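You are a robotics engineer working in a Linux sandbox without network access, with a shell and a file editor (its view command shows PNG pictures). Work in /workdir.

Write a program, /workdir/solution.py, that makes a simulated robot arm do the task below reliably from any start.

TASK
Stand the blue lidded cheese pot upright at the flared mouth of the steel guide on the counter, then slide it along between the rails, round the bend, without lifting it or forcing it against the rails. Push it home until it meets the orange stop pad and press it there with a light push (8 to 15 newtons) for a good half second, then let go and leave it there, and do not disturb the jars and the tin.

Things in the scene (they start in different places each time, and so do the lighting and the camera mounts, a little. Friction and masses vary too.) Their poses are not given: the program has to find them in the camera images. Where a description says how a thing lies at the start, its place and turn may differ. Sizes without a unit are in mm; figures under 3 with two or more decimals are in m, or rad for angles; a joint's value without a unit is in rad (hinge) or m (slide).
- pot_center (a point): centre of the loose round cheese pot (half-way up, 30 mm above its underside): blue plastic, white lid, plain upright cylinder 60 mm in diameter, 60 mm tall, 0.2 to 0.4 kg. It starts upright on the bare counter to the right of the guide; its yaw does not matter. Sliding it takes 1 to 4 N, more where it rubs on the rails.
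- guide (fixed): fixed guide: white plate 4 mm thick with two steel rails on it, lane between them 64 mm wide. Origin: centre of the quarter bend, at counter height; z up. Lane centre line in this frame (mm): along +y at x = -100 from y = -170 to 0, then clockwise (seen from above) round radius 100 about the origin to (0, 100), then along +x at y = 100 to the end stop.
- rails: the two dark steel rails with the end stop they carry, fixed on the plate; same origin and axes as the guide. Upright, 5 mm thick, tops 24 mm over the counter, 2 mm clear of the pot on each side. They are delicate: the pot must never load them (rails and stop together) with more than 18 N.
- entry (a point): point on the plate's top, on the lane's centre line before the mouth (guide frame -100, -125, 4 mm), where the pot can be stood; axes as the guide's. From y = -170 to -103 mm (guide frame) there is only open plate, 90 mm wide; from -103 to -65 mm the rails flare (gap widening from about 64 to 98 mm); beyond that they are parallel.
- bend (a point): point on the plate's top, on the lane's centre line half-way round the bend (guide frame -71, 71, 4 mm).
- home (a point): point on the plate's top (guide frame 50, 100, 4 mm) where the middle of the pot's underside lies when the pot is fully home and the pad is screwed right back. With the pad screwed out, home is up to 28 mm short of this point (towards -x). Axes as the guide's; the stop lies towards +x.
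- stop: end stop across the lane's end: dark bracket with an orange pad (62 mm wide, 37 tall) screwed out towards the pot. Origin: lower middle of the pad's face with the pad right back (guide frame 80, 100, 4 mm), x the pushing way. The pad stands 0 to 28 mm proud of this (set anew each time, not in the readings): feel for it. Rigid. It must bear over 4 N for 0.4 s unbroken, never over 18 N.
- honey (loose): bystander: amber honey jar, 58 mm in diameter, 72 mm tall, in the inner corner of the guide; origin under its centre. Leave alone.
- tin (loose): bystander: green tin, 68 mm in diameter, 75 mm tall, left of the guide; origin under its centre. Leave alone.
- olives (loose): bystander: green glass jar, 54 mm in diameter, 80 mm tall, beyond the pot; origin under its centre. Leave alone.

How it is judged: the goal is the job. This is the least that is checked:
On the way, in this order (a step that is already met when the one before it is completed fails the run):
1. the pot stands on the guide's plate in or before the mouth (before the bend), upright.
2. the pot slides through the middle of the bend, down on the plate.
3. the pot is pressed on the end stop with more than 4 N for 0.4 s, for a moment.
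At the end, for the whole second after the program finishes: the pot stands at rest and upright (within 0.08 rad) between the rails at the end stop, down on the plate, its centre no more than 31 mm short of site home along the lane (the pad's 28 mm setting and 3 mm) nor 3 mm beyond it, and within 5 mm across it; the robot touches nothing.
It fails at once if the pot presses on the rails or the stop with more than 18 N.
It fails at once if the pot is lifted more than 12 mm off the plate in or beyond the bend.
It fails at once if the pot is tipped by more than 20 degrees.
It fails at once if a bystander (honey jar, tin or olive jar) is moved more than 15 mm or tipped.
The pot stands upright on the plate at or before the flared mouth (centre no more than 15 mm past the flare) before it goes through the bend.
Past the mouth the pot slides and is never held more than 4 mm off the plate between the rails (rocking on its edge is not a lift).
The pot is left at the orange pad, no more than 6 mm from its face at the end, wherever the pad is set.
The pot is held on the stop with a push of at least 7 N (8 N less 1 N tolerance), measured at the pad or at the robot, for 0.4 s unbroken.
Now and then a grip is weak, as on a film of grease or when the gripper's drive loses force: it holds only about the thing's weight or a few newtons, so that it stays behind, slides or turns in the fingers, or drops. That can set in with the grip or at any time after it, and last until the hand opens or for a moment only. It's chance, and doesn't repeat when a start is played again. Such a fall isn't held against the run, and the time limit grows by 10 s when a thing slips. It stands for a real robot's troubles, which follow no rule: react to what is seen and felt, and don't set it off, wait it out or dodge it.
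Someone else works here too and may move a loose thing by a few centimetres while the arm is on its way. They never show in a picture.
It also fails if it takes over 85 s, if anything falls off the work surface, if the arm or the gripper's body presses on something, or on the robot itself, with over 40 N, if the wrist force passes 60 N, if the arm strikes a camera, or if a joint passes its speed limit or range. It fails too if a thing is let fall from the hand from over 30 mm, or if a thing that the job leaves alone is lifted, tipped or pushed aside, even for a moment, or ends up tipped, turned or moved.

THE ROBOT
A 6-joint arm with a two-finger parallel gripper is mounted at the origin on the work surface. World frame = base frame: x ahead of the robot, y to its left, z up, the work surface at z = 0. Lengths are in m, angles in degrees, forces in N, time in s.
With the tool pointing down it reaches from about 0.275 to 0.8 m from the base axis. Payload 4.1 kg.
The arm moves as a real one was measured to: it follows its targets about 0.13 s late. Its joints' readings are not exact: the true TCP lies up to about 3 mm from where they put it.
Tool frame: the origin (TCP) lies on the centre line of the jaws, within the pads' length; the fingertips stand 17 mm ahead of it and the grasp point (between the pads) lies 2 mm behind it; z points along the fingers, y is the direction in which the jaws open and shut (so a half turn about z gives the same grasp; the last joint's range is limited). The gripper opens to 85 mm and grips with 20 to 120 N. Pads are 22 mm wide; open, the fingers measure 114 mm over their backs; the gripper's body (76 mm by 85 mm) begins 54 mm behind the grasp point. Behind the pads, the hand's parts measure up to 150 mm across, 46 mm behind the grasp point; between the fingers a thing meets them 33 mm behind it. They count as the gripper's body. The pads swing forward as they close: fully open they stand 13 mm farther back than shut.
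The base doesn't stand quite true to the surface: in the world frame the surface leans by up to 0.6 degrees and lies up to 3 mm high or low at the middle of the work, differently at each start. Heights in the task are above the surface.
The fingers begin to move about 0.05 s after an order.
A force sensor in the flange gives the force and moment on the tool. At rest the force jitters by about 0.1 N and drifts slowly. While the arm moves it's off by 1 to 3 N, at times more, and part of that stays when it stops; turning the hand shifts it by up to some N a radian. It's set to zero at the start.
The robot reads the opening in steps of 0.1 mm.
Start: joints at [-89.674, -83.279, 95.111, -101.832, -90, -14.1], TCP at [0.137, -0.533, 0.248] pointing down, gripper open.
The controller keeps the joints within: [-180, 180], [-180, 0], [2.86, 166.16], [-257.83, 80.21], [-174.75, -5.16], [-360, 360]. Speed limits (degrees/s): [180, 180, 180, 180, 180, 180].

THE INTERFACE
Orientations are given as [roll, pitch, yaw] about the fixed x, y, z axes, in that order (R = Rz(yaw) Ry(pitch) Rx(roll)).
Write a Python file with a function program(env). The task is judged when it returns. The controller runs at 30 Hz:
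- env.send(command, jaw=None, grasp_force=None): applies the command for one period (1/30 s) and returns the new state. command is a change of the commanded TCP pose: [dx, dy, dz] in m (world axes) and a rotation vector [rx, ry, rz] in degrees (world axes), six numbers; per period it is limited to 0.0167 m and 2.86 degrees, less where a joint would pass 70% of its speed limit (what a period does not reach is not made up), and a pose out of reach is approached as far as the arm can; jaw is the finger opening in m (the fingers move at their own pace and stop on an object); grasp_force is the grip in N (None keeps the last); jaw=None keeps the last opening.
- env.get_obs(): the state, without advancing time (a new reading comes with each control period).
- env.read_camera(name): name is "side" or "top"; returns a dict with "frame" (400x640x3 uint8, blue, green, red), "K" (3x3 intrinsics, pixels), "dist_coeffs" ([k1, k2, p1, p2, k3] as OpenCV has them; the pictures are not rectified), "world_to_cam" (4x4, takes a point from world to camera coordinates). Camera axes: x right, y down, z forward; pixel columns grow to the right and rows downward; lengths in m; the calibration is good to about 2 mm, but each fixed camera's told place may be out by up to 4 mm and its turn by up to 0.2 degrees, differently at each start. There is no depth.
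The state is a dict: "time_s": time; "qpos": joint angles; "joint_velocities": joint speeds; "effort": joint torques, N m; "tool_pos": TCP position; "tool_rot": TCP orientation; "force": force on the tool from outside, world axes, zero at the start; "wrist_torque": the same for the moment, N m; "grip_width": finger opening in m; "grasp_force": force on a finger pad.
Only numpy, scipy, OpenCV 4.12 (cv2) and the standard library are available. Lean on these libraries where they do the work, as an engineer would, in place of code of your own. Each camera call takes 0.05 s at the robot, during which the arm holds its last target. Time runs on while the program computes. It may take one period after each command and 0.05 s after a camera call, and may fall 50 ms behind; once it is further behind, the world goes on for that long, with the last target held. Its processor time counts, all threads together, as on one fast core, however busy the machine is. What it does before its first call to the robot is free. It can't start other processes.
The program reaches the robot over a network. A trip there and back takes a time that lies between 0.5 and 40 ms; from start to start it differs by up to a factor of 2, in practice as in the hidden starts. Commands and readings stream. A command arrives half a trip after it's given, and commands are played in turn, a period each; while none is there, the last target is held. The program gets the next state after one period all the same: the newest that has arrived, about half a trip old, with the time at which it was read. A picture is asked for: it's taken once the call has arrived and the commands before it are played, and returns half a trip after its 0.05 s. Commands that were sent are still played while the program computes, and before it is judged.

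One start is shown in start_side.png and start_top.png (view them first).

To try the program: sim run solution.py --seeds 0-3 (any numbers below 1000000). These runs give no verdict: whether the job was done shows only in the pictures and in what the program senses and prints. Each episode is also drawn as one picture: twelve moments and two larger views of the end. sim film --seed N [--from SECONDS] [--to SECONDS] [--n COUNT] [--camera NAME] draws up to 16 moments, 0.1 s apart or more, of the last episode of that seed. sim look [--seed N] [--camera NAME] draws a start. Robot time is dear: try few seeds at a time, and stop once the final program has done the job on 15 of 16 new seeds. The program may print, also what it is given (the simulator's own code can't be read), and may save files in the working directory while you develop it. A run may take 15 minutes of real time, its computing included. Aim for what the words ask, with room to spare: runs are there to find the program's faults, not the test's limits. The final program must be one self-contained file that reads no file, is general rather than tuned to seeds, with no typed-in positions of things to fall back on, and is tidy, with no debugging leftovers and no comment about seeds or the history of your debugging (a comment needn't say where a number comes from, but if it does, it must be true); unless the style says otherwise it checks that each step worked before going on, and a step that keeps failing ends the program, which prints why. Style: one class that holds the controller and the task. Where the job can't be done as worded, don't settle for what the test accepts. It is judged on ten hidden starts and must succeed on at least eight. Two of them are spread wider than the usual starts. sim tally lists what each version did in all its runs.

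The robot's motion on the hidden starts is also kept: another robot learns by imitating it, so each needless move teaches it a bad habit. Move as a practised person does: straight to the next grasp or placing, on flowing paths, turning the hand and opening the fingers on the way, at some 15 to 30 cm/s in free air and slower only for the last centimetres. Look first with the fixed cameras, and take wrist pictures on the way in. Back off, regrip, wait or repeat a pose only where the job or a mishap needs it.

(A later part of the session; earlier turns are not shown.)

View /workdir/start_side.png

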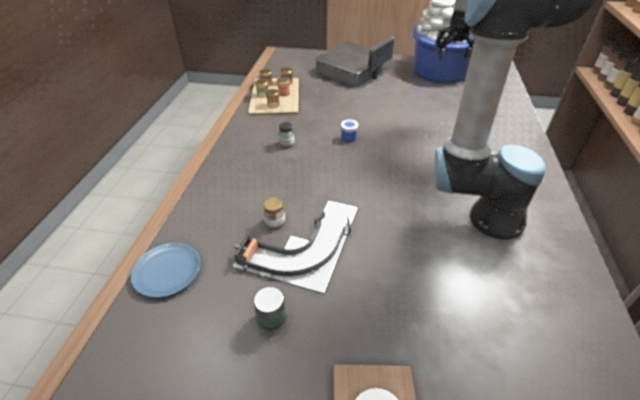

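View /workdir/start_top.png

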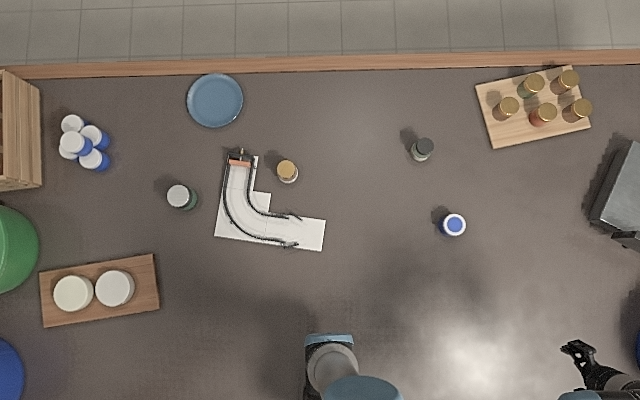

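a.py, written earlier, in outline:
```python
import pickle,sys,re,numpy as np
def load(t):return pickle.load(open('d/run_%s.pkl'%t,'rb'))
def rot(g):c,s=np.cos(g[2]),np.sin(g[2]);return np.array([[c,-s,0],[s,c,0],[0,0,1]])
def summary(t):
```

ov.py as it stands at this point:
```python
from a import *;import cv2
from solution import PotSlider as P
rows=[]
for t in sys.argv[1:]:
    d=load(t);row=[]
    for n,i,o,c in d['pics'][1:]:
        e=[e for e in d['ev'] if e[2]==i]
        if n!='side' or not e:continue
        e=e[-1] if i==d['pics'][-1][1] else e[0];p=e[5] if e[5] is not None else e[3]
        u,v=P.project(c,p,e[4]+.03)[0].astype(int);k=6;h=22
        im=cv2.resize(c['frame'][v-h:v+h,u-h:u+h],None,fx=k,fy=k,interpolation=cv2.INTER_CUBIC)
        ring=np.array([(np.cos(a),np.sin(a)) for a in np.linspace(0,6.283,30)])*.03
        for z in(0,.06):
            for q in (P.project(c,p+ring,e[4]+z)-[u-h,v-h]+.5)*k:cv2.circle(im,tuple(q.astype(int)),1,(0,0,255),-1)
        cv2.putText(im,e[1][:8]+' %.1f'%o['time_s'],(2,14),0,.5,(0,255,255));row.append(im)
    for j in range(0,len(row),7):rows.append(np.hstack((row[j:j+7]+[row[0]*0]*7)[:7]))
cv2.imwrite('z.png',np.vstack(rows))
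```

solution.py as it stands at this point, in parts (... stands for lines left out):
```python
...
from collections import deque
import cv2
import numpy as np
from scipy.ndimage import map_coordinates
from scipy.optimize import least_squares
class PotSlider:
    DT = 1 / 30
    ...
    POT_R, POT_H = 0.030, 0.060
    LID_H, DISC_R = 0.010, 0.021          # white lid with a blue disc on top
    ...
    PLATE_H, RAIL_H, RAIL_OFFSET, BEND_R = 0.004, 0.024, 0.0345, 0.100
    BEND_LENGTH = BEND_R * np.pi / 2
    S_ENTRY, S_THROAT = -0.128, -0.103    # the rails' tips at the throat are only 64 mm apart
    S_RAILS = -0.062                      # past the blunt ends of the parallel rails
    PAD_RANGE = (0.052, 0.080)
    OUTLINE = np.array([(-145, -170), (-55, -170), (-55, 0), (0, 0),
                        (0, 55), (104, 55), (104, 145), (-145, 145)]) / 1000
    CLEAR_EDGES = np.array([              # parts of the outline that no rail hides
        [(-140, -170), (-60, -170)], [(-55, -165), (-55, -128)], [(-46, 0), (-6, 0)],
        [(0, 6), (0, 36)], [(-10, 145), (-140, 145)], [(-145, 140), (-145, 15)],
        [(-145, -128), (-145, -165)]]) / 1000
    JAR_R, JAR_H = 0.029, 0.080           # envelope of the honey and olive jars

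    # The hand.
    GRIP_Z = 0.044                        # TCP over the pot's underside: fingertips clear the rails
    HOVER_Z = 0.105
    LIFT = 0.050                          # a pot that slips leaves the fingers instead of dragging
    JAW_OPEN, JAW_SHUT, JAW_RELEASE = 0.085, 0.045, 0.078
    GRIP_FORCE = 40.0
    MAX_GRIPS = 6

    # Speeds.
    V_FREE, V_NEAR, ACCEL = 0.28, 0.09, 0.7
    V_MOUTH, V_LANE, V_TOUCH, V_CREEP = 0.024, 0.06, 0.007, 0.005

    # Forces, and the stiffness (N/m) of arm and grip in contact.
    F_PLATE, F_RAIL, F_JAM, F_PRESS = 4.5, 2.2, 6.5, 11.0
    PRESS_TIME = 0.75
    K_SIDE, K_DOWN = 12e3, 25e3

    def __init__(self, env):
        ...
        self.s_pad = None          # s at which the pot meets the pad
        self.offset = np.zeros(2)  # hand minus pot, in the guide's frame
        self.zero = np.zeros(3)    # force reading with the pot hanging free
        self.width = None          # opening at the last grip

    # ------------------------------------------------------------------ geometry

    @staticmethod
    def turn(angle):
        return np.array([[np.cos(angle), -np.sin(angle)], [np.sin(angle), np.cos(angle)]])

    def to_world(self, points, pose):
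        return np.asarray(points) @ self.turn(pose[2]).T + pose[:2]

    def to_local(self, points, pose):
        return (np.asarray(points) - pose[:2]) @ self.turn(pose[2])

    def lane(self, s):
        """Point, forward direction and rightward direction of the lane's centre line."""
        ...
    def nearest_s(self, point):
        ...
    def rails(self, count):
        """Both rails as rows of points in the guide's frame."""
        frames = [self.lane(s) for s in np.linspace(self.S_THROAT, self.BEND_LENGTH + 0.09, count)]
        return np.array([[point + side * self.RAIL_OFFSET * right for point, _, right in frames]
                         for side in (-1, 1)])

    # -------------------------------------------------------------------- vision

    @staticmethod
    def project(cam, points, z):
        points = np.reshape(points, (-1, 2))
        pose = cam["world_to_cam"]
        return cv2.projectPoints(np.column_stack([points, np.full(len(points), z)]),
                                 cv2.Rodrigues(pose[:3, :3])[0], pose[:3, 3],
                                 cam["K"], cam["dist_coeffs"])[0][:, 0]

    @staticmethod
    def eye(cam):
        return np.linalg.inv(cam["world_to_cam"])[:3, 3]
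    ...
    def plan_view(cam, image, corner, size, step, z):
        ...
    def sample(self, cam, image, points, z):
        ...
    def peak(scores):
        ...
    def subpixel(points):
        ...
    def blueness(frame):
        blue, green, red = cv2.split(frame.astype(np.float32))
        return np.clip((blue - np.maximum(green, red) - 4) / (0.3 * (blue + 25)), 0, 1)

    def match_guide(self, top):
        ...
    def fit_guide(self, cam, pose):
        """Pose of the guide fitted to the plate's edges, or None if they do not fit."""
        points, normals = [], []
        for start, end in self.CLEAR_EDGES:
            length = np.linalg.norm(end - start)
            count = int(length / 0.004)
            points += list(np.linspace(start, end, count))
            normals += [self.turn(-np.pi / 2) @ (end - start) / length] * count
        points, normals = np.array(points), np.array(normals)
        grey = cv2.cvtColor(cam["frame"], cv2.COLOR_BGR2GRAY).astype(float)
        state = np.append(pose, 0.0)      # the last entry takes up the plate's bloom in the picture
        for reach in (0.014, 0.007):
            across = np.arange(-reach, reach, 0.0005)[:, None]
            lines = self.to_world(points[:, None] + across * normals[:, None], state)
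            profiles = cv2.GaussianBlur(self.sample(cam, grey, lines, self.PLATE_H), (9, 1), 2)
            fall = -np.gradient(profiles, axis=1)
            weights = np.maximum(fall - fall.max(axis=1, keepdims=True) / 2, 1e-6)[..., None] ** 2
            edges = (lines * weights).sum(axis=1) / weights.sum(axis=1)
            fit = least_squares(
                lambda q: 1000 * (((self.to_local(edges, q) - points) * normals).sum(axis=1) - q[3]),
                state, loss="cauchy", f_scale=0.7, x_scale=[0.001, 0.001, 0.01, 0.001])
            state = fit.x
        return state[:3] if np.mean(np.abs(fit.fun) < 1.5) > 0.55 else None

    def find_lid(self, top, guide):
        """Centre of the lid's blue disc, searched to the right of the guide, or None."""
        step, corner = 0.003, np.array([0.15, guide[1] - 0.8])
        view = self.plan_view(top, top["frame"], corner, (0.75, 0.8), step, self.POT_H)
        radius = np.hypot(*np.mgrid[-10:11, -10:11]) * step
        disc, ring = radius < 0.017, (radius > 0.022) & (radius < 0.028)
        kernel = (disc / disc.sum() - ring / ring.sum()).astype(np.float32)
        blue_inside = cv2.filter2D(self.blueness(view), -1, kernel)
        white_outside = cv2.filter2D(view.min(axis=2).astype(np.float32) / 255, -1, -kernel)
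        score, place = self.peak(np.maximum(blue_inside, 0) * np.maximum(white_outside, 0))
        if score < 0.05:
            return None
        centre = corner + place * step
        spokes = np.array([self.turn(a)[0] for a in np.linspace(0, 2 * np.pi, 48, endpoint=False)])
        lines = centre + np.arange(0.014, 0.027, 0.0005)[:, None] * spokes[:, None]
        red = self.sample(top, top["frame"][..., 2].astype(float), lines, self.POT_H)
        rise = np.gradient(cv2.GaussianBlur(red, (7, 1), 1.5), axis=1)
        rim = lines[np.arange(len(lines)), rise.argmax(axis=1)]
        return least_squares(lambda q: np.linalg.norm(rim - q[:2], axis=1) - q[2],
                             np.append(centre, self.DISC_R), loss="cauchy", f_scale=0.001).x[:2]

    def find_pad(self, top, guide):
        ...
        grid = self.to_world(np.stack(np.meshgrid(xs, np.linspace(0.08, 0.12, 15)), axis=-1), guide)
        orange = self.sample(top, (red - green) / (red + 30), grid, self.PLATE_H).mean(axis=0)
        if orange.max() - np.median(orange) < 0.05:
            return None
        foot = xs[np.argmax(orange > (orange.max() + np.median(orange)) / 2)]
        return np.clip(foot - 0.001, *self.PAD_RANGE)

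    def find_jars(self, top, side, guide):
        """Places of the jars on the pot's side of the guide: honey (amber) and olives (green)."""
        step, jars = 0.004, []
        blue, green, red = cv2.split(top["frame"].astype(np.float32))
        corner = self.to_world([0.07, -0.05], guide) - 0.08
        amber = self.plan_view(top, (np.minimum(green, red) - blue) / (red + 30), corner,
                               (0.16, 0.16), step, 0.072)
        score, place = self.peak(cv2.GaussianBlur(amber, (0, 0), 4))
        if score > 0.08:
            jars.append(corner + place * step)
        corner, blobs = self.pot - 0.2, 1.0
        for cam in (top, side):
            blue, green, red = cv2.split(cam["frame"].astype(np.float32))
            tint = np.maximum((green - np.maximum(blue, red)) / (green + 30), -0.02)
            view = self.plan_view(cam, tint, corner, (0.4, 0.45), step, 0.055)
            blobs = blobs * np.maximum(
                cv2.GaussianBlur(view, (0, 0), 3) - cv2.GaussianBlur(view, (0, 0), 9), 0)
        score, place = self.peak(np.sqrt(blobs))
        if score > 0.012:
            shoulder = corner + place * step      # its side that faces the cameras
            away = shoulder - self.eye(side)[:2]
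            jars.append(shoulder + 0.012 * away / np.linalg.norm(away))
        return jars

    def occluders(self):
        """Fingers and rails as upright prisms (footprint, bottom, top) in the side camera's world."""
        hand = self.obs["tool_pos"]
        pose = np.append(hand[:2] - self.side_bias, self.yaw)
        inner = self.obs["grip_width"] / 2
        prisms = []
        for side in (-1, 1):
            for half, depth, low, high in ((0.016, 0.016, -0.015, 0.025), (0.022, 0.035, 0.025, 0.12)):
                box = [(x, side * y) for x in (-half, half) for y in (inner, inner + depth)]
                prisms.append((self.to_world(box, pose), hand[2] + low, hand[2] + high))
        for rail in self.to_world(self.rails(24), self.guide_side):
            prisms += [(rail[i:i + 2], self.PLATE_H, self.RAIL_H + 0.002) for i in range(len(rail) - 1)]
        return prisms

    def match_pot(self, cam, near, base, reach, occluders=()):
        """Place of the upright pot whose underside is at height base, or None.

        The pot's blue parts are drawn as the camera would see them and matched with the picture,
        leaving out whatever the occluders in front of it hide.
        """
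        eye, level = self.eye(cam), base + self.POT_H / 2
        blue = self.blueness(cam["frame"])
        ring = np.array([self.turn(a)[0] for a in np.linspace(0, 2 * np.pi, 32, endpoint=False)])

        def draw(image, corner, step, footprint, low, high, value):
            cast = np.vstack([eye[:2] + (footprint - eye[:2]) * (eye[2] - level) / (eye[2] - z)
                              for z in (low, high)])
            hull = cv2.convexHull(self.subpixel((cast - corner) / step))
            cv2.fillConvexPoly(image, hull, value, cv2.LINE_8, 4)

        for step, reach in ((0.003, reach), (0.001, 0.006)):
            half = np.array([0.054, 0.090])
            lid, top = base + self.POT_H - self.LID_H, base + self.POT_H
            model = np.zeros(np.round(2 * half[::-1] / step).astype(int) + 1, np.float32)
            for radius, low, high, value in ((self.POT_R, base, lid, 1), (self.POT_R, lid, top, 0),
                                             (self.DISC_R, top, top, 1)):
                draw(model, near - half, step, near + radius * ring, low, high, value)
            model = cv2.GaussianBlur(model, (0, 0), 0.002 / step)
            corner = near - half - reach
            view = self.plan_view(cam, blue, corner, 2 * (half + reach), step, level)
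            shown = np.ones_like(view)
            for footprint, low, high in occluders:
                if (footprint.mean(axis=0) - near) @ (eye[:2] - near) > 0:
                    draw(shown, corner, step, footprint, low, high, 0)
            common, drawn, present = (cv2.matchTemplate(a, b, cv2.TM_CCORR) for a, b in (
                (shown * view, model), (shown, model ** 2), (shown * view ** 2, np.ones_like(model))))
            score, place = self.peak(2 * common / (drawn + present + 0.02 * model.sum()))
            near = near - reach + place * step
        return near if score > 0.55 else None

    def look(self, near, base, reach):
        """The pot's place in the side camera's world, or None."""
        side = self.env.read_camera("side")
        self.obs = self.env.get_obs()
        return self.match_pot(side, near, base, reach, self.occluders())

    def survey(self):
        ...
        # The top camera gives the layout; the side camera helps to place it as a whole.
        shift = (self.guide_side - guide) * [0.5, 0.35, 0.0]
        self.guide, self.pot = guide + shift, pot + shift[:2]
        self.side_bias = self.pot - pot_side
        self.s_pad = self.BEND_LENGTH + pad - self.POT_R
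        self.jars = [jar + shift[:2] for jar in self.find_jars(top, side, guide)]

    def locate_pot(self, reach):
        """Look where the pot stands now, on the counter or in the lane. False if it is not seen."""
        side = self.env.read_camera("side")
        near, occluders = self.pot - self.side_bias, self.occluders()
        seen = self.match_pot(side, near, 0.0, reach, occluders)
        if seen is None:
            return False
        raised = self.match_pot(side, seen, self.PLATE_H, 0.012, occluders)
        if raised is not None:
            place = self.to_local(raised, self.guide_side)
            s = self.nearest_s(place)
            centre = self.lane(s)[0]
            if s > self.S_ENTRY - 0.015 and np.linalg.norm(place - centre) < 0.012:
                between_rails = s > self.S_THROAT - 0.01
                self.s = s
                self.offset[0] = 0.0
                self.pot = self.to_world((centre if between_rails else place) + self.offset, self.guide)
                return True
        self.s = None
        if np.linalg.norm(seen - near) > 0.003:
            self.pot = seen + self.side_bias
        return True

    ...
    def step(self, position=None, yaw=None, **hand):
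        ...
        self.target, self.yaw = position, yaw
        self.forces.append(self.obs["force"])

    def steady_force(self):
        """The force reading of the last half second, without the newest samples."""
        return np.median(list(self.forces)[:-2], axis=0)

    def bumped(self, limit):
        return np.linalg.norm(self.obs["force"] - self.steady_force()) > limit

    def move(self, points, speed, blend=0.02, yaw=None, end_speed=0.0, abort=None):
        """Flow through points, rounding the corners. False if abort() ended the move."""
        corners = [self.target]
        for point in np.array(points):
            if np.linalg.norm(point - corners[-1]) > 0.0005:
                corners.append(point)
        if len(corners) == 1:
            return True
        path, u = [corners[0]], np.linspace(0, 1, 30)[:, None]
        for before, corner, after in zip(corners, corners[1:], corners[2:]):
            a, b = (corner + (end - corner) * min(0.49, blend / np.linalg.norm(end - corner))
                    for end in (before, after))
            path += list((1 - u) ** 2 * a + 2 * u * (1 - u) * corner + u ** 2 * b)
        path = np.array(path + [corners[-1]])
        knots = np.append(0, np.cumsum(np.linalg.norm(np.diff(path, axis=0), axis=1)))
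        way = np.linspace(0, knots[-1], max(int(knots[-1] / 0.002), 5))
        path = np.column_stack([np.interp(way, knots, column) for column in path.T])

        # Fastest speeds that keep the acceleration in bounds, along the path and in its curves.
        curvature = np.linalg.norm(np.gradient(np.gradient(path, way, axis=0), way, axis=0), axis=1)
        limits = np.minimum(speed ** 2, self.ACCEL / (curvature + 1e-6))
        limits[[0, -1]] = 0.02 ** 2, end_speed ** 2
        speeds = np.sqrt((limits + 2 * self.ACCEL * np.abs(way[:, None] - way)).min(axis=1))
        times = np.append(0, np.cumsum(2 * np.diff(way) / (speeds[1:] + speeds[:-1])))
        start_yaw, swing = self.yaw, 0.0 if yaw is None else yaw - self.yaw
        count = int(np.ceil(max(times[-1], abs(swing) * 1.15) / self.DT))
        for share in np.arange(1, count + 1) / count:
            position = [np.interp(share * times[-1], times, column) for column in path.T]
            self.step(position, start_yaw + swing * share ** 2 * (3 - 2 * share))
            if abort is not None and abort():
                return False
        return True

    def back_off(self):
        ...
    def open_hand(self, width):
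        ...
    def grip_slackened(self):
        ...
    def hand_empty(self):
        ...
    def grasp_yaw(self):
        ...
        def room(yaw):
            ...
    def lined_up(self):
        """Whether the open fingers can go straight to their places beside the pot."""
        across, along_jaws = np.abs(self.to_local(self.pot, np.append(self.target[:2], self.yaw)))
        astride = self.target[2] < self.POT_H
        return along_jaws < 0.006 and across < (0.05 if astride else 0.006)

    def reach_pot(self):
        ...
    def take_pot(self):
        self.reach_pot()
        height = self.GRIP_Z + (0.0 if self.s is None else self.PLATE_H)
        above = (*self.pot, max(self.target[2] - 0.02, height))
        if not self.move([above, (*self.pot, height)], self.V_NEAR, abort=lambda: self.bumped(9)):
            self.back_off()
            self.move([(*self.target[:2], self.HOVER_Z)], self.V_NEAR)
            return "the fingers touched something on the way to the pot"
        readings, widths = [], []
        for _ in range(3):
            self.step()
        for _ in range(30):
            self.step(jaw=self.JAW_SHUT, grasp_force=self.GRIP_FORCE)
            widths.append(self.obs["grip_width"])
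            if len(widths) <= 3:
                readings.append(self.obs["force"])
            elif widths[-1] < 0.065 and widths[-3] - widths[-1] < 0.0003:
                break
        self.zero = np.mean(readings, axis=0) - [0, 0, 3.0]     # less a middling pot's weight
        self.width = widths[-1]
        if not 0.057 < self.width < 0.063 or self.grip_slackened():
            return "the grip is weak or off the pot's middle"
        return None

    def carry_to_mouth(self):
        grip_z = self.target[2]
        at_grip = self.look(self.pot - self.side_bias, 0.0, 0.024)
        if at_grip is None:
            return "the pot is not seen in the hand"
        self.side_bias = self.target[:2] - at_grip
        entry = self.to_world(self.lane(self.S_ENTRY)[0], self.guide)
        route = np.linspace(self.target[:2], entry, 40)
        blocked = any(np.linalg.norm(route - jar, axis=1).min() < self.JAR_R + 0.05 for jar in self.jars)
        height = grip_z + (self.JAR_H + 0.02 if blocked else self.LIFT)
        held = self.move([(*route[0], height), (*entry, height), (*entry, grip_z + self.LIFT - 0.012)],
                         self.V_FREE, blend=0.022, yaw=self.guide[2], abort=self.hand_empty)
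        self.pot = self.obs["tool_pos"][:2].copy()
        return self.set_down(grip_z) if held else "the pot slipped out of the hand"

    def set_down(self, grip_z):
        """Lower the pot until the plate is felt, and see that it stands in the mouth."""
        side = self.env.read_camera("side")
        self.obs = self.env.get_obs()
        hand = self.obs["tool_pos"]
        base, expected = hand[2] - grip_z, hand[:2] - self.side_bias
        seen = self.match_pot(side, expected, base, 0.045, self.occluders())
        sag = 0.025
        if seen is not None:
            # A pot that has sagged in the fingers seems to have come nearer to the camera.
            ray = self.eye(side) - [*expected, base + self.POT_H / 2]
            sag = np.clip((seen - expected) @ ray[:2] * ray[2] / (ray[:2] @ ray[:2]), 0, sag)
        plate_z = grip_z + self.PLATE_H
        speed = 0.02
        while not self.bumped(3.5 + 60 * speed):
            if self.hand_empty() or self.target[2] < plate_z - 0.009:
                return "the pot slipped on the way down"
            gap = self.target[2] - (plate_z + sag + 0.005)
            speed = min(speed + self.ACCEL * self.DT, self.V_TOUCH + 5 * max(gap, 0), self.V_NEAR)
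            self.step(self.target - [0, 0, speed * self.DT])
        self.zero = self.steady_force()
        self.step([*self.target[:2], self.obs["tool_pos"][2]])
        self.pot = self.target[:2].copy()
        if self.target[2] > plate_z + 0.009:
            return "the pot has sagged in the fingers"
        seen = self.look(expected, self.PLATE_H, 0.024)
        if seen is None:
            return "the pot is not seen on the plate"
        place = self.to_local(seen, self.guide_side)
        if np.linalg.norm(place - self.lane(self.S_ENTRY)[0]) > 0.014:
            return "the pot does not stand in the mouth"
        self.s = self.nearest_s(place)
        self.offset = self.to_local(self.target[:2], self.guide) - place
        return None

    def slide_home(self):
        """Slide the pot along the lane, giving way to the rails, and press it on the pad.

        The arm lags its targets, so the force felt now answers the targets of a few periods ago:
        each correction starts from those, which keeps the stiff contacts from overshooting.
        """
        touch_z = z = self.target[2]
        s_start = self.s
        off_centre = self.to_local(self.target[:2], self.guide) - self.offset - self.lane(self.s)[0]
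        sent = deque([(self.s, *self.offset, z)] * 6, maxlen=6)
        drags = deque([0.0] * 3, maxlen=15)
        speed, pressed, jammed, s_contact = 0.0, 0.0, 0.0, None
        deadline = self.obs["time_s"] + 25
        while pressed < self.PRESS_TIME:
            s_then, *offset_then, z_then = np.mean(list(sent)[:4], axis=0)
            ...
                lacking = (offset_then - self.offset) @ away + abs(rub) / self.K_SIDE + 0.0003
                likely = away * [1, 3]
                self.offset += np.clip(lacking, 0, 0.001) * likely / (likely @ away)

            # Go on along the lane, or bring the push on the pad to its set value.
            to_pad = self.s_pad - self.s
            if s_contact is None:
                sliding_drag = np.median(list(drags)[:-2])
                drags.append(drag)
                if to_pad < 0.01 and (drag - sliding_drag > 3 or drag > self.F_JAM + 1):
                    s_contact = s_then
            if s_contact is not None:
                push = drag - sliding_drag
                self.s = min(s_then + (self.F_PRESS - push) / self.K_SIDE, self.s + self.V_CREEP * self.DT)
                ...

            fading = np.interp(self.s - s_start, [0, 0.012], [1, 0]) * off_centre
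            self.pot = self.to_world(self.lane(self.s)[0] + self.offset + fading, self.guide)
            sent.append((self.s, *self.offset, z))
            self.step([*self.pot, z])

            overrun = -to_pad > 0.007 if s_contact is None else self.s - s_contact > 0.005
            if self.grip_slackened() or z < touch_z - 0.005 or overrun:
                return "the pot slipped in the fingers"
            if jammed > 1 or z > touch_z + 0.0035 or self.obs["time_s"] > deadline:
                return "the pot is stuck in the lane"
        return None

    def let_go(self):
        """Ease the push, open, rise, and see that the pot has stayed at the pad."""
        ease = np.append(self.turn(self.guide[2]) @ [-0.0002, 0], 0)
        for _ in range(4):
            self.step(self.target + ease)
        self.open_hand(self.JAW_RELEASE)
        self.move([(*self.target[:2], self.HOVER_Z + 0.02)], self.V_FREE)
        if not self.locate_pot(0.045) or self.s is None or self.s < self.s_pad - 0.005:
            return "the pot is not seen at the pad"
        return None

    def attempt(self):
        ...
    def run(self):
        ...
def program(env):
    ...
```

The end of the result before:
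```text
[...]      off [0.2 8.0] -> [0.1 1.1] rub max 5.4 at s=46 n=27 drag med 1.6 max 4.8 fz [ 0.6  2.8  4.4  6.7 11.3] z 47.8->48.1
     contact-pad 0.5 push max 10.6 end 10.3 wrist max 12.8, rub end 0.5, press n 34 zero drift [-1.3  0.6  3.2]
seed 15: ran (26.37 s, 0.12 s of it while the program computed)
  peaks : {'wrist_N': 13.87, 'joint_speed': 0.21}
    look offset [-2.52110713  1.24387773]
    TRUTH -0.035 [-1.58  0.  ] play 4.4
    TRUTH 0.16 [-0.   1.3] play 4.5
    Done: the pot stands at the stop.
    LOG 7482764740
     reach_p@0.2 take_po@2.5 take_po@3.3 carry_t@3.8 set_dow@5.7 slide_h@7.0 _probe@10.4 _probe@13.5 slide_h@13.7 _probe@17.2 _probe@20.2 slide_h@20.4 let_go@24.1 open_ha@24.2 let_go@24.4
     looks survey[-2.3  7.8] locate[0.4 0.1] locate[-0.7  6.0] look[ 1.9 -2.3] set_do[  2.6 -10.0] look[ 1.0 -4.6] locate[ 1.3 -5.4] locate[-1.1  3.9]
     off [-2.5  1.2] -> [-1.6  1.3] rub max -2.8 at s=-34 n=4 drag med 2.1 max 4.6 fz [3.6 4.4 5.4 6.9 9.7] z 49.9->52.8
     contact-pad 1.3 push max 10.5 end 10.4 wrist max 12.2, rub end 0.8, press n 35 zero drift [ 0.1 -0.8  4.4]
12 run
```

```bash
cd /workdir; cat > b.py <<'E'
from a import *;import cv2
from solution import PotSlider as P
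from scipy.optimize import least_squares
np.set_printoptions(precision=2)
txt=open('probe_out.txt').read().split('seed ')[1:]
for b in txt:
    t=re.search(r'LOG (\d+)',b)[1];d=load(t);tr=re.search(r'TRUTH -0.035 \[\s*(\S+)',b);up=re.search(r'moved (\d+) mm at (\S+)',b)
    p=P.__new__(P);top=d['pics'][0][3];g=p.fit_guide(top,p.match_guide(top));a=p.find_lid(top,g);out=[]
    for ch in (cv2.cvtColor(top['frame'],cv2.COLOR_BGR2GRAY),top['frame'][...,1],top['frame'][...,0]):
        f=top['frame'].copy();c=dict(top);c['frame']=f
        spokes=np.array([p.turn(x)[0] for x in np.linspace(0,2*np.pi,48,endpoint=False)]);lines=a+np.arange(.014,.027,.0005)[:,None]*spokes[:,None]
        r=np.gradient(cv2.GaussianBlur(p.sample(top,ch.astype(float),lines,.06),(7,1),1.5),axis=1);rim=lines[np.arange(48),r.argmax(1)]
        out.append((least_squares(lambda q:np.linalg.norm(rim-q[:2],axis=1)-q[2],np.r_[a,.02],loss='cauchy',f_scale=.001).x[:2]-a)*1e3)
    s=''
    if up:
        l=min(d['log'],key=lambda l:abs(l[2]['time_s']-float(up[2])));s='moved when hand at %s; look at %.2f'%(l[2]['tool_pos']-np.r_[a,.03],d['pics'][2][2]['time_s'])
    print(b[:2],tr and tr[1],'pot',a,'g',g,np.array(out).ravel(),s)
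E
python3 b.py; python3 ov.py 7449258601
```

View /workdir/z.png

```text
4: -0.97 pot [ 0.49 -0.33] g [ 0.57 -0.03 -0.21] [ 0.00 -0.02 -0.02 -0.00 -0.02 -0.00] 
5: -1.99 pot [ 0.37 -0.36] g [ 0.53  0.03 -0.11] [-0.01 -0.02 -0.01 -0.02 -0.03 -0.00] 
6: 0.01 pot [ 0.53 -0.44] g [ 0.53 -0.00 -0.06] [-0.07  0.01 -0.07  0.01 -0.06  0.03] 
7: -1.89 pot [ 0.53 -0.30] g [ 0.59  0.08 -0.14] [ 0.04 -0.05  0.04 -0.05  0.02 -0.07] 
8: None pot [ 0.42 -0.39] g [0.59 0.07 0.14] [ 0.04 -0.00  0.04 -0.00  0.06 -0.01] moved when hand at [-0.04 -0.02  0.16]; look at 2.06
9: -1.92 pot [ 0.64 -0.27] g [0.63 0.01 0.14] [ 0.10 -0.06  0.10 -0.06  0.06 -0.10] moved when hand at [-0.07 -0.03  0.16]; look at 2.98
10 -1.15 pot [ 0.43 -0.39] g [ 0.56  0.05 -0.18] [ 0.02  0.01  0.00 -0.01 -0.00 -0.01] 
11 -2.17 pot [ 0.49 -0.49] g [ 0.53 -0.05 -0.23] [ 0.01 -0.00  0.00 -0.02  0.03 -0.01] 
12 -1.64 pot [ 0.58 -0.30] g [ 0.54  0.02 -0.16] [-0.03 -0.00 -0.03 -0.00 -0.04 -0.05] 
13 -0.66 pot [ 0.56 -0.29] g [ 0.62 -0.03 -0.12] [-0.02 -0.09  0.01 -0.06  0.05 -0.08] moved when hand at [-0.15 -0.09  0.18]; look at 2.67
14 -1.64 pot [ 0.40 -0.41] g [ 0.52 -0.09  0.18] [0.03 0.04 0.03 0.04 0.06 0.06] 
15 -1.58 pot [ 0.54 -0.37] g [ 0.55 -0.01 -0.23] [-0.02 -0.01 -0.05  0.01 -0.04  0.01]
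```

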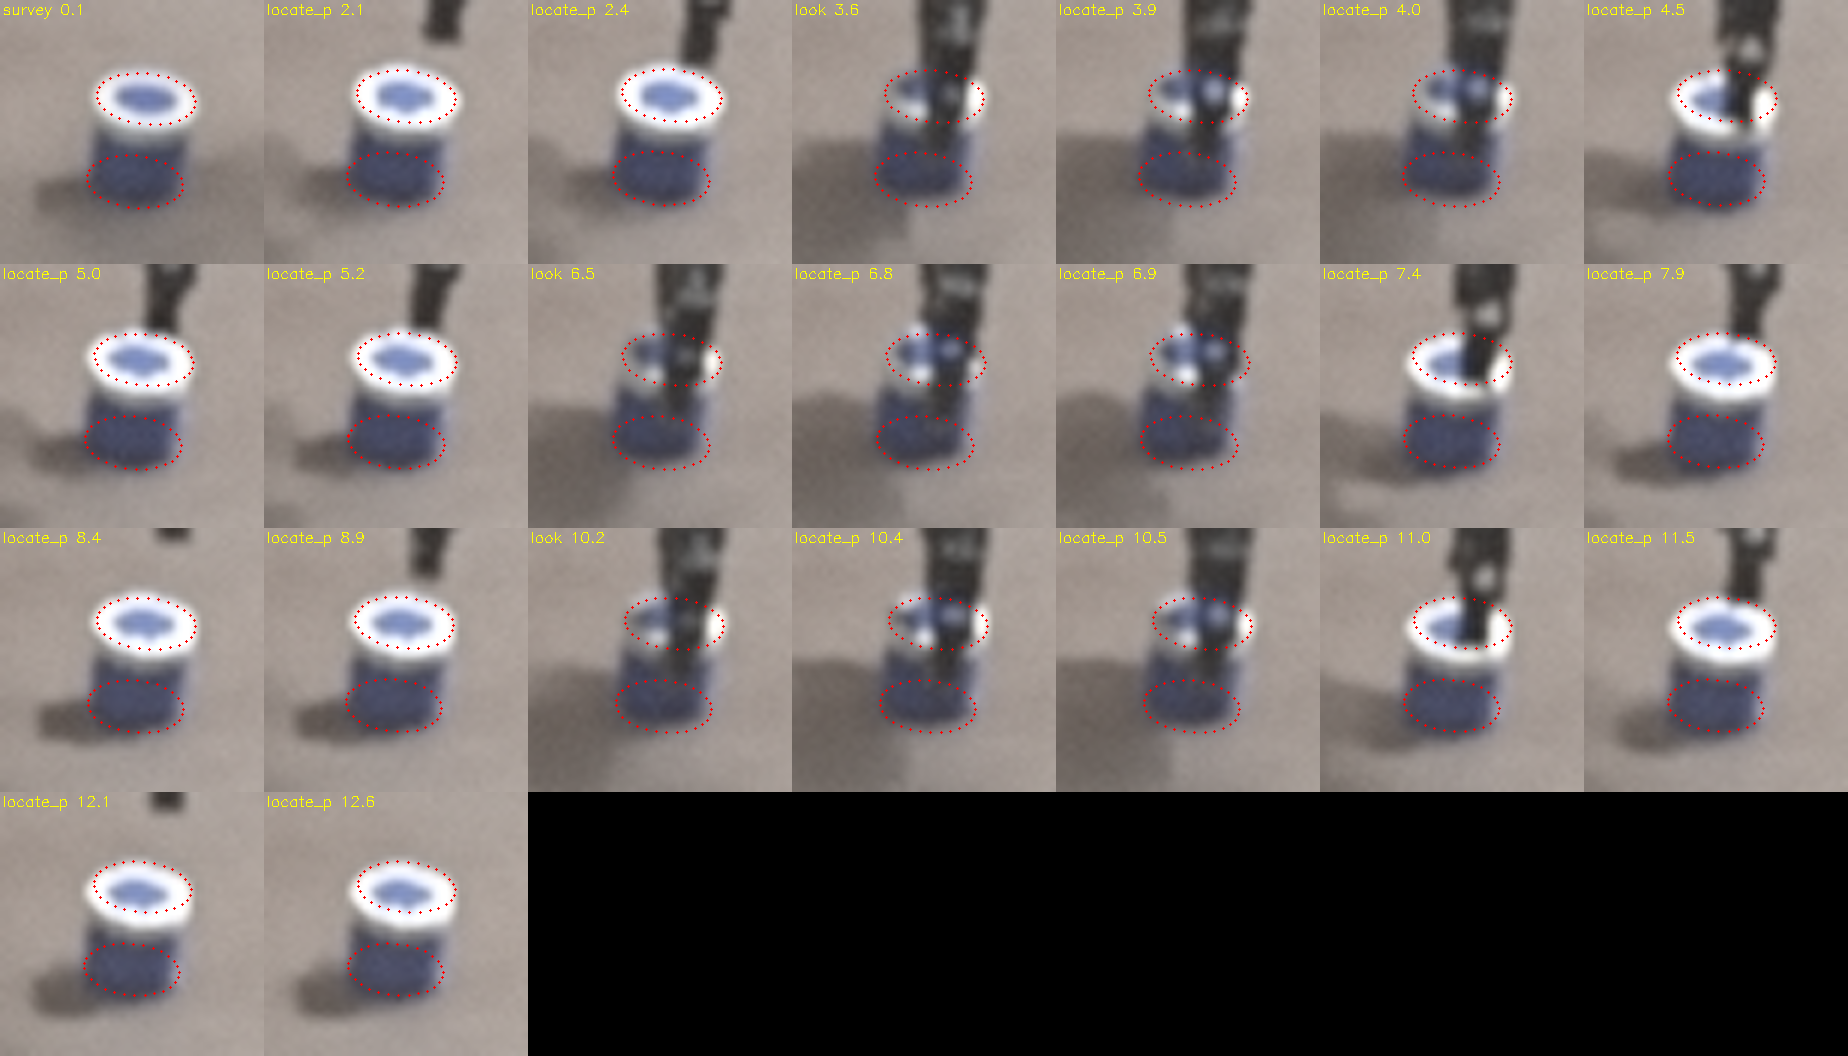

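```bash
cd /workdir; cat > c.py <<'E'
from a import *;import cv2,glob
src=open('solution.py').read()
src=src.replace("2 * common / (drawn + present + 0.02 * model.sum())","common / np.sqrt((drawn + 0.02 * model.sum()) * (present + FLOOR * model.sum()))").replace("return near if score > 0.55 else None","return near,score")
ns={'FLOOR':.004};exec(src,ns);P=ns['PotSlider']
def sp(f):return cv2.split(f.astype('f4'))
def m0(f):b,g,r=sp(f);return np.clip((b-np.maximum(g,r)-4)/(.3*(b+25)),0,1)
def m1(f):b,g,r=sp(f);return np.maximum(b-np.maximum(g,r)-2,0)/60
def m2(f):b,g,r=sp(f);return np.maximum(b-np.maximum(g,r),0)/np.sqrt(b+25)/4
def m3(f):b,g,r=sp(f);return np.clip((b-np.maximum(g,r)-2)/(.3*(b+25)),0,2)
def m4(f):b,g,r=sp(f);return np.clip(b-np.maximum(g,r)-2,0,45)/45
txt=open('probe_out.txt').read().split('seed ')[1:]
for m in(m0,m1,m2,m3,m4):
    A=[];sc=[];S=[];fin=[]
    for b in txt:
        d=load(re.search(r'LOG (\d+)',b)[1]);tr=re.findall(r'TRUTH \S+ \[\s*(\S+)\s+([^\]\s]+)',b)
        p=P.__new__(P);p.blueness=m;p.guide=d['g'];p.guide_side=d['gs'];p.yaw=d['g'][2]
        top=d['pics'][0][3];g=p.fit_guide(top,p.match_guide(top));pot=p.find_lid(top,g)+d['g'][:2]-g[:2]
        r,s=p.match_pot(d['pics'][1][3],pot,0,.06);sc.append(s);p.side_bias=pot-r;res={}
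        for n,i,o,c in d['pics'][2:]:
            e=[e for e in d['ev'] if e[2]==i][0];p.obs=o
            last=c is d['pics'][-1][3]
            r,s=p.match_pot(c,e[3],.004 if last else e[4],.045,p.occluders());sc.append(s);res[e[0] if e[1]=='look' else e[1]]=(r,o['tool_pos'][:2])
        if tr:
            t=np.array([float(tr[0][0]),float(tr[1][1])])
            k=list(res);i4=[e for e in d['ev'] if e[1]=='look'][-1][2]
            def again(i,base,near):
                n,_,o,c=[q for q in d['pics'] if q[1]==i][0];p.obs=o;r=p.match_pot(c,near,base,.03,p.occluders())[0];return r,o['tool_pos'][:2]
            e2,e4=[e for e in d['ev'] if e[1]=='look'][-2:];e3=[e for e in d['ev'] if e[1]=='set_down'][-1]
            (r2,h2),(r3,h3),(r4,h4)=[again(e[2],e[4],e[3]) for e in(e2,e3,e4)]
            A.append(np.r_[(p.to_local(h4,p.guide)-p.to_local(r4,p.guide_side))*1e3-t,(r3-h3-r2+h2)*1e3,(r3-h3+p.side_bias)*1e3,(p.to_local(h3,p.guide)-p.to_local(r3,p.guide_side))*1e3,(p.to_local(r,p.guide_side)-p.lane(d['s_pad'])[0])*1e3])
    print(m.__name__,'look4-truth | set_do-grip | set_do-survey | set_do-guide | final\n',np.mean(A,0),'\n',np.std(A,0),'scores',np.sort(sc)[:5].round(2).tolist())
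E
python3 c.py
```

```text
m0 look4-truth | set_do-grip | set_do-survey | set_do-guide | final
 [ 0.5  0.9  1.4 -7.8  1.2 -8.1 -2.0  5.7 -1.3  1.5] 
 [0.8 1.8 1.5 1.7 1.3 2.7 1.5 4.8 0.8 1.3] scores [0.71, 0.72, 0.74, 0.74, 0.75]
m1 look4-truth | set_do-grip | set_do-survey | set_do-guide | final
 [ 1.0 -0.5  1.2 -5.2  0.7 -5.3 -1.5  4.0 -2.2  1.1] 
 [0.7 2.1 1.5 1.4 1.3 2.3 1.4 4.7 0.7 1.6] scores [0.68, 0.68, 0.71, 0.71, 0.71]
m2 look4-truth | set_do-grip | set_do-survey | set_do-guide | final
 [ 1.0 -0.4  1.4 -6.8  0.8 -6.4 -1.5  4.3 -2.0  1.0] 
 [0.7 2.0 1.5 1.4 1.3 2.3 1.3 4.6 0.8 1.4] scores [0.78, 0.78, 0.79, 0.8, 0.8]
m3 look4-truth | set_do-grip | set_do-survey | set_do-guide | final
 [ 0.6  0.5  1.5 -8.0  1.1 -8.0 -1.8  5.4 -1.5  1.3] 
 [0.8 1.8 1.5 1.7 1.3 2.6 1.4 4.7 0.8 1.2] scores [0.76, 0.76, 0.78, 0.78, 0.78]
m4 look4-truth | set_do-grip | set_do-survey | set_do-guide | final
 [ 1.1 -0.6  1.2 -5.2  0.6 -5.1 -1.4  3.8 -2.3  0.9] 
 [0.6 2.1 1.5 1.4 1.3 2.4 1.4 4.8 0.7 1.8] scores [0.73, 0.73, 0.76, 0.76, 0.76]
```

```bash
cd /workdir; python3 - <<'E'
s=open('solution.py').read()
def rep(a,b):
    global s
    assert s.count(a)==1,a
    s=s.replace(a,b)
def between(a,b,new):
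    global s
    i=s.index(a);j=s.index(b,i);s=s[:i]+new+s[j:]
rep("return np.clip((blue - np.maximum(green, red) - 4) / (0.3 * (blue + 25)), 0, 1)","return np.maximum(blue - np.maximum(green, red), 0) / (4 * np.sqrt(blue + 25))")
rep("""            score, place = self.peak(2 * common / (drawn + present + 0.02 * model.sum()))
""","""            area = model.sum()
            score, place = self.peak(common / np.sqrt((drawn + 0.02 * area) * (present + 0.004 * area)))
""")
rep("if score > 0.55 else","if score > 0.62 else")
rep("< 1.5) > 0.55","< 1.5) > 0.45")
rep("if score < 0.05:","if score < 0.06:")
rep('"""Fingers and rails as upright prisms','"""Fingers, rails and jars as upright prisms')
rep("""        return prisms
""","""        for jar in self.jars:
            prisms.append((jar - self.side_bias + self.JAR_R * self.circle(12), 0.0, self.JAR_H))
        return prisms
""")
rep("""    def to_world(""","""    @staticmethod
    def circle(count):
        angles = np.linspace(0, 2 * np.pi, count, endpoint=False)
        return np.column_stack([np.cos(angles), np.sin(angles)])

    def to_world(""")
rep("""        spokes = np.array([self.turn(a)[0] for a in np.linspace(0, 2 * np.pi, 48, endpoint=False)])
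""","")
rep("* spokes[:, None]","* self.circle(48)[:, None]")
rep("""        ring = np.array([self.turn(a)[0] for a in np.linspace(0, 2 * np.pi, 32, endpoint=False)])
""","""        ring, occluders = self.circle(32), self.occluders()
""")
rep("def match_pot(self, cam, near, base, reach, occluders=()):","def match_pot(self, cam, near, base, reach):")
rep("leaving out whatever the occluders in front of it hide.","leaving out whatever is hidden by things in front of it.")
rep("def find_jars(self, top, side, guide):","def find_jars(self, top, side):")
rep("self.to_world([0.07, -0.05], guide)","self.to_world([0.07, -0.05], self.guide)")
between("    def look(self","    def locate_pot",'''    def picture(self):
        side = self.env.read_camera("side")
        self.obs = self.env.get_obs()
        return side

    def survey(self):
        """Find the guide, the pad, the pot and the jars."""
        for _ in range(3):
            top, side = self.env.read_camera("top"), self.picture()
            guide = self.fit_guide(top, self.match_guide(top))
            if guide is None:
                continue
            self.guide_side = self.fit_guide(side, guide)
            pot, pad = self.find_lid(top, guide), self.find_pad(top, guide)
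            if self.guide_side is None or pot is None or pad is None:
                continue
            # The top camera gives the layout; the side camera helps to place it as a whole.
            shift = (self.guide_side - guide) * [0.5, 0.35, 0.0]
            self.guide, self.pot = guide + shift, pot + shift[:2]
            self.s_pad = self.BEND_LENGTH + pad - self.POT_R
            self.jars = self.find_jars(top, side)
            self.side_bias = (self.guide - self.guide_side)[:2]
            seen = self.match_pot(side, self.pot - self.side_bias, 0.0, 0.03)
            if seen is not None:
                self.side_bias = self.pot - seen
                return
        raise RuntimeError("the cameras do not show the guide, its pad and the pot")

''')
rep("""        side = self.env.read_camera("side")
        near, occluders = self.pot - self.side_bias, self.occluders()
        seen = self.match_pot(side, near, 0.0, reach, occluders)
""","""        side, near = self.picture(), self.pot - self.side_bias
        seen = self.match_pot(side, near, 0.0, reach)
""")
rep("0.012, occluders)","0.012)")
rep("""        if len(corners) == 1:
            return True
""","""        if len(corners) == 1:
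            corners.append(self.target + [0, 0, 0.0005])
""")
between("        start_yaw, swing =","            if abort is not","""
        # The hand turns on the way, but not while it rises straight up from among things.
        start_yaw, swing = self.yaw, 0.0 if yaw is None else yaw - self.yaw
        rising = times[np.argmax(np.linalg.norm((path - path[0])[:, :2], axis=1) > 0.001)] / times[-1]
        rising = min(rising, 0.6)
        count = int(np.ceil(max(times[-1], 1.15 * abs(swing) / (1 - rising)) / self.DT))
        for share in np.arange(1, count + 1) / count:
            position = [np.interp(share * times[-1], times, column) for column in path.T]
            turned = max(share - rising, 0) / (1 - rising)
            self.step(position, start_yaw + swing * turned ** 2 * (3 - 2 * turned))
""")
rep("""    def bumped(self, limit):
        return np.linalg.norm(self.obs["force"] - self.steady_force()) > limit
""","""    def touched_down(self, limit):
        return self.obs["force"][2] - self.steady_force()[2] > limit
""")
rep("abort=lambda: self.bumped(9)","abort=lambda: self.touched_down(9)")
rep("""        return along_jaws < 0.006 and across < (0.05 if astride else 0.006)
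""","""        return (along_jaws < 0.006 and across < (0.05 if astride else 0.006)
                and abs(self.grasp_yaw() - self.yaw) < 0.1)
""")
between("        at_grip = self.look","        entry = self.to","")
between("    def set_down","    def slide_home",'''    def sag(self, grip_z):
        """How far the pot has slid down in the fingers: it then seems nearer to the side camera."""
        side = self.picture()
        hand = self.obs["tool_pos"]
        expected, base = hand[:2] - self.side_bias, hand[2] - grip_z
        seen = self.match_pot(side, expected, base, 0.045)
        if seen is None:
            return self.MAX_SAG
        ray = self.eye(side) - [*expected, base + self.POT_H / 2]
        drop = (seen - expected) @ ray[:2] * ray[2] / (ray[:2] @ ray[:2])
        return np.clip(drop + self.SAG_TRIM, 0, self.MAX_SAG)

    def set_down(self, grip_z):
        """Lower the pot until the plate is felt, and see that it stands in the mouth."""
        plate_z = grip_z + self.PLATE_H
        slow_z = plate_z + self.sag(grip_z) + 0.004
        speed = 0.02
        while not self.touched_down(3.5 if self.target[2] < slow_z + 0.003 else 9):
            if self.hand_empty() or self.target[2] < plate_z - 0.009:
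                return "the pot slipped on the way down"
            speed = min(speed + self.ACCEL * self.DT, self.V_NEAR,
                        self.V_TOUCH + 5 * max(self.target[2] - slow_z, 0))
            self.step(self.target - [0, 0, speed * self.DT])
        self.zero = self.steady_force()
        self.step([*self.target[:2], self.obs["tool_pos"][2]])
        if self.target[2] > plate_z + 0.010:
            return "the pot has slid down in the fingers"

        entry = self.lane(self.S_ENTRY)[0]
        seen = self.match_pot(self.picture(), self.to_world(entry, self.guide_side), self.PLATE_H, 0.024)
        if seen is None:
            return "the pot is not seen on the plate"
        error = self.to_local(seen, self.guide_side) - entry
        if np.linalg.norm(error) > 0.014:
            return "the pot does not stand in the mouth"
        # The picture counts as much as the first survey, unless it shows that the pot has shifted.
        error *= [np.interp(abs(error[0]), [0.0025, 0.0045], [0.5, 1]), 0.5]
        error[0] += self.LANE_TRIM
        self.s, self.offset = self.S_ENTRY + error[1], -error
        return None

''')
rep("""        self.pot = self.obs["tool_pos"][:2].copy()
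""","""        self.pot = entry if held else self.obs["tool_pos"][:2].copy()
""")
rep("""    MAX_GRIPS = 6
""","""    MAX_GRIPS = 6
    MAX_SAG = 0.028                       # any further and the pot is out of the fingers

    # Steady errors of the camera estimates at the mouth: the pot's height and its place across.
    SAG_TRIM, LANE_TRIM = 0.005, 0.0012
""")
rep("V_CREEP = 0.024,","V_CREEP = 0.03,")
rep("sliding_drag = np.median(list(drags)[:-2])","sliding_drag = np.clip(np.median(list(drags)[:-2]), -1, 4)")
rep("        s_start = self.s\n","        s_start, first_offset = self.s, self.offset.copy()\n")
rep("""            if self.grip_slackened() or z < touch_z - 0.005 or overrun:""","""            strayed = abs(self.offset[0] - first_offset[0]) > 0.007
            if self.grip_slackened() or z < touch_z - 0.006 or overrun or strayed:""")
rep("z > touch_z + 0.0035","z > touch_z + 0.006")
rep("self.s < self.s_pad - 0.005","self.s < self.s_pad - 0.006")
open('solution.py','w').write(s)
E
(cat solution.py; cat <<'E'
def program(env):
    import pickle,time
    d={'obs':env.get_obs(),'top':env.read_camera('top'),'side':env.read_camera('side')}
    pickle.dump(d,open('d/sv_%d.pkl'%time.time_ns(),'wb'))
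E
) > sv.py; sim run sv.py --seeds 100-163 | tail -1
cat > e.py <<'E'
import pickle,glob,numpy as np,cv2
from solution import PotSlider as P
np.set_printoptions(precision=2,suppress=True,linewidth=200)
rows=[];ims=[]
for f in sorted(glob.glob('d/sv_*'))+sorted(glob.glob('d/cap_*')):
    d=pickle.load(open(f,'rb'))
    class E:
        def get_obs(s):return d['obs']
        def read_camera(s,n):return d[n]
    p=P(E());sc=[];pk=P.peak
    def peak(x):r=pk(x);sc.append(r[0]);return r
    p.peak=peak
    try:p.survey()
    except RuntimeError:print('FAIL',f,p.guide_side,np.array(sc[-6:]));cv2.imwrite('fail.png',np.vstack([d['top']['frame'],d['side']['frame']]));continue
    rows.append([max(sc[:31]),*sc[31:],*p.guide,*p.pot,*(p.guide-p.guide_side)*[1e3,1e3,57],*(p.side_bias-(p.guide-p.guide_side)[:2])*1e3,(p.s_pad-p.BEND_LENGTH)*1e3,min(np.linalg.norm(j-p.pot) for j in p.jars),np.degrees(p.grasp_yaw()-p.guide[2])])
    im=d['top']['frame'].copy()
    for q,z in[(j,.076) for j in p.jars]+[(p.pot,.06)]+[(q,.024) for q in p.to_world(p.rails(8),p.guide).reshape(-1,2)]:cv2.circle(im,tuple(p.project(d['top'],q,z)[0].round().astype(int)),3,(0,0,255),-1)
    ims.append(cv2.resize(im[70:310,160:560],None,fx=.6,fy=.6,interpolation=cv2.INTER_AREA))
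R=np.array(rows);print(len(R),'guide lid honey olive pot pot | g | pot | side diff | pot diff | pad, jar dist, yaw')
for q in(0,3,50,97,100):print(np.percentile(R,q,axis=0))
cv2.imwrite('z.png',np.vstack([np.hstack(ims[i*8:i*8+8]) for i in range(8)]))
E
python3 e.py
```

View /workdir/z.png

```text
64 run
FAIL d/sv_1799217752156019319.pkl [ 0.54 -0.09 -0.  ] [0.21 0.2  0.17 0.17 0.17 0.05]
79 guide lid honey olive pot pot | g | pot | side diff | pot diff | pad, jar dist, yaw
[ 0.49  0.1   0.15  0.    0.85  0.86  0.49 -0.1  -0.24  0.35 -0.49 -5.02 -6.68 -0.36 -2.85 -7.9  22.    0.08  0.  ]
[ 0.49  0.18  0.16  0.    0.86  0.87  0.51 -0.09 -0.23  0.37 -0.48 -3.48 -5.38 -0.18 -2.46 -7.43 22.34  0.08  0.  ]
[ 0.59  0.39  0.17  0.02  0.92  0.93  0.56  0.02 -0.02  0.51 -0.33 -0.58 -0.09  0.09  0.44 -1.21 35.    0.19  0.  ]
[ 0.67  0.46  0.18  0.04  0.93  0.94  0.63  0.15  0.23  0.62 -0.23  3.13  5.7   0.35  2.56  3.15 49.83  0.46  5.  ]
[ 0.71  0.49  0.18  0.05  0.94  0.94  0.63  0.2   0.25  0.64 -0.2   6.17  7.42  0.48  3.34  4.56 50.    0.54 30.  ]
```

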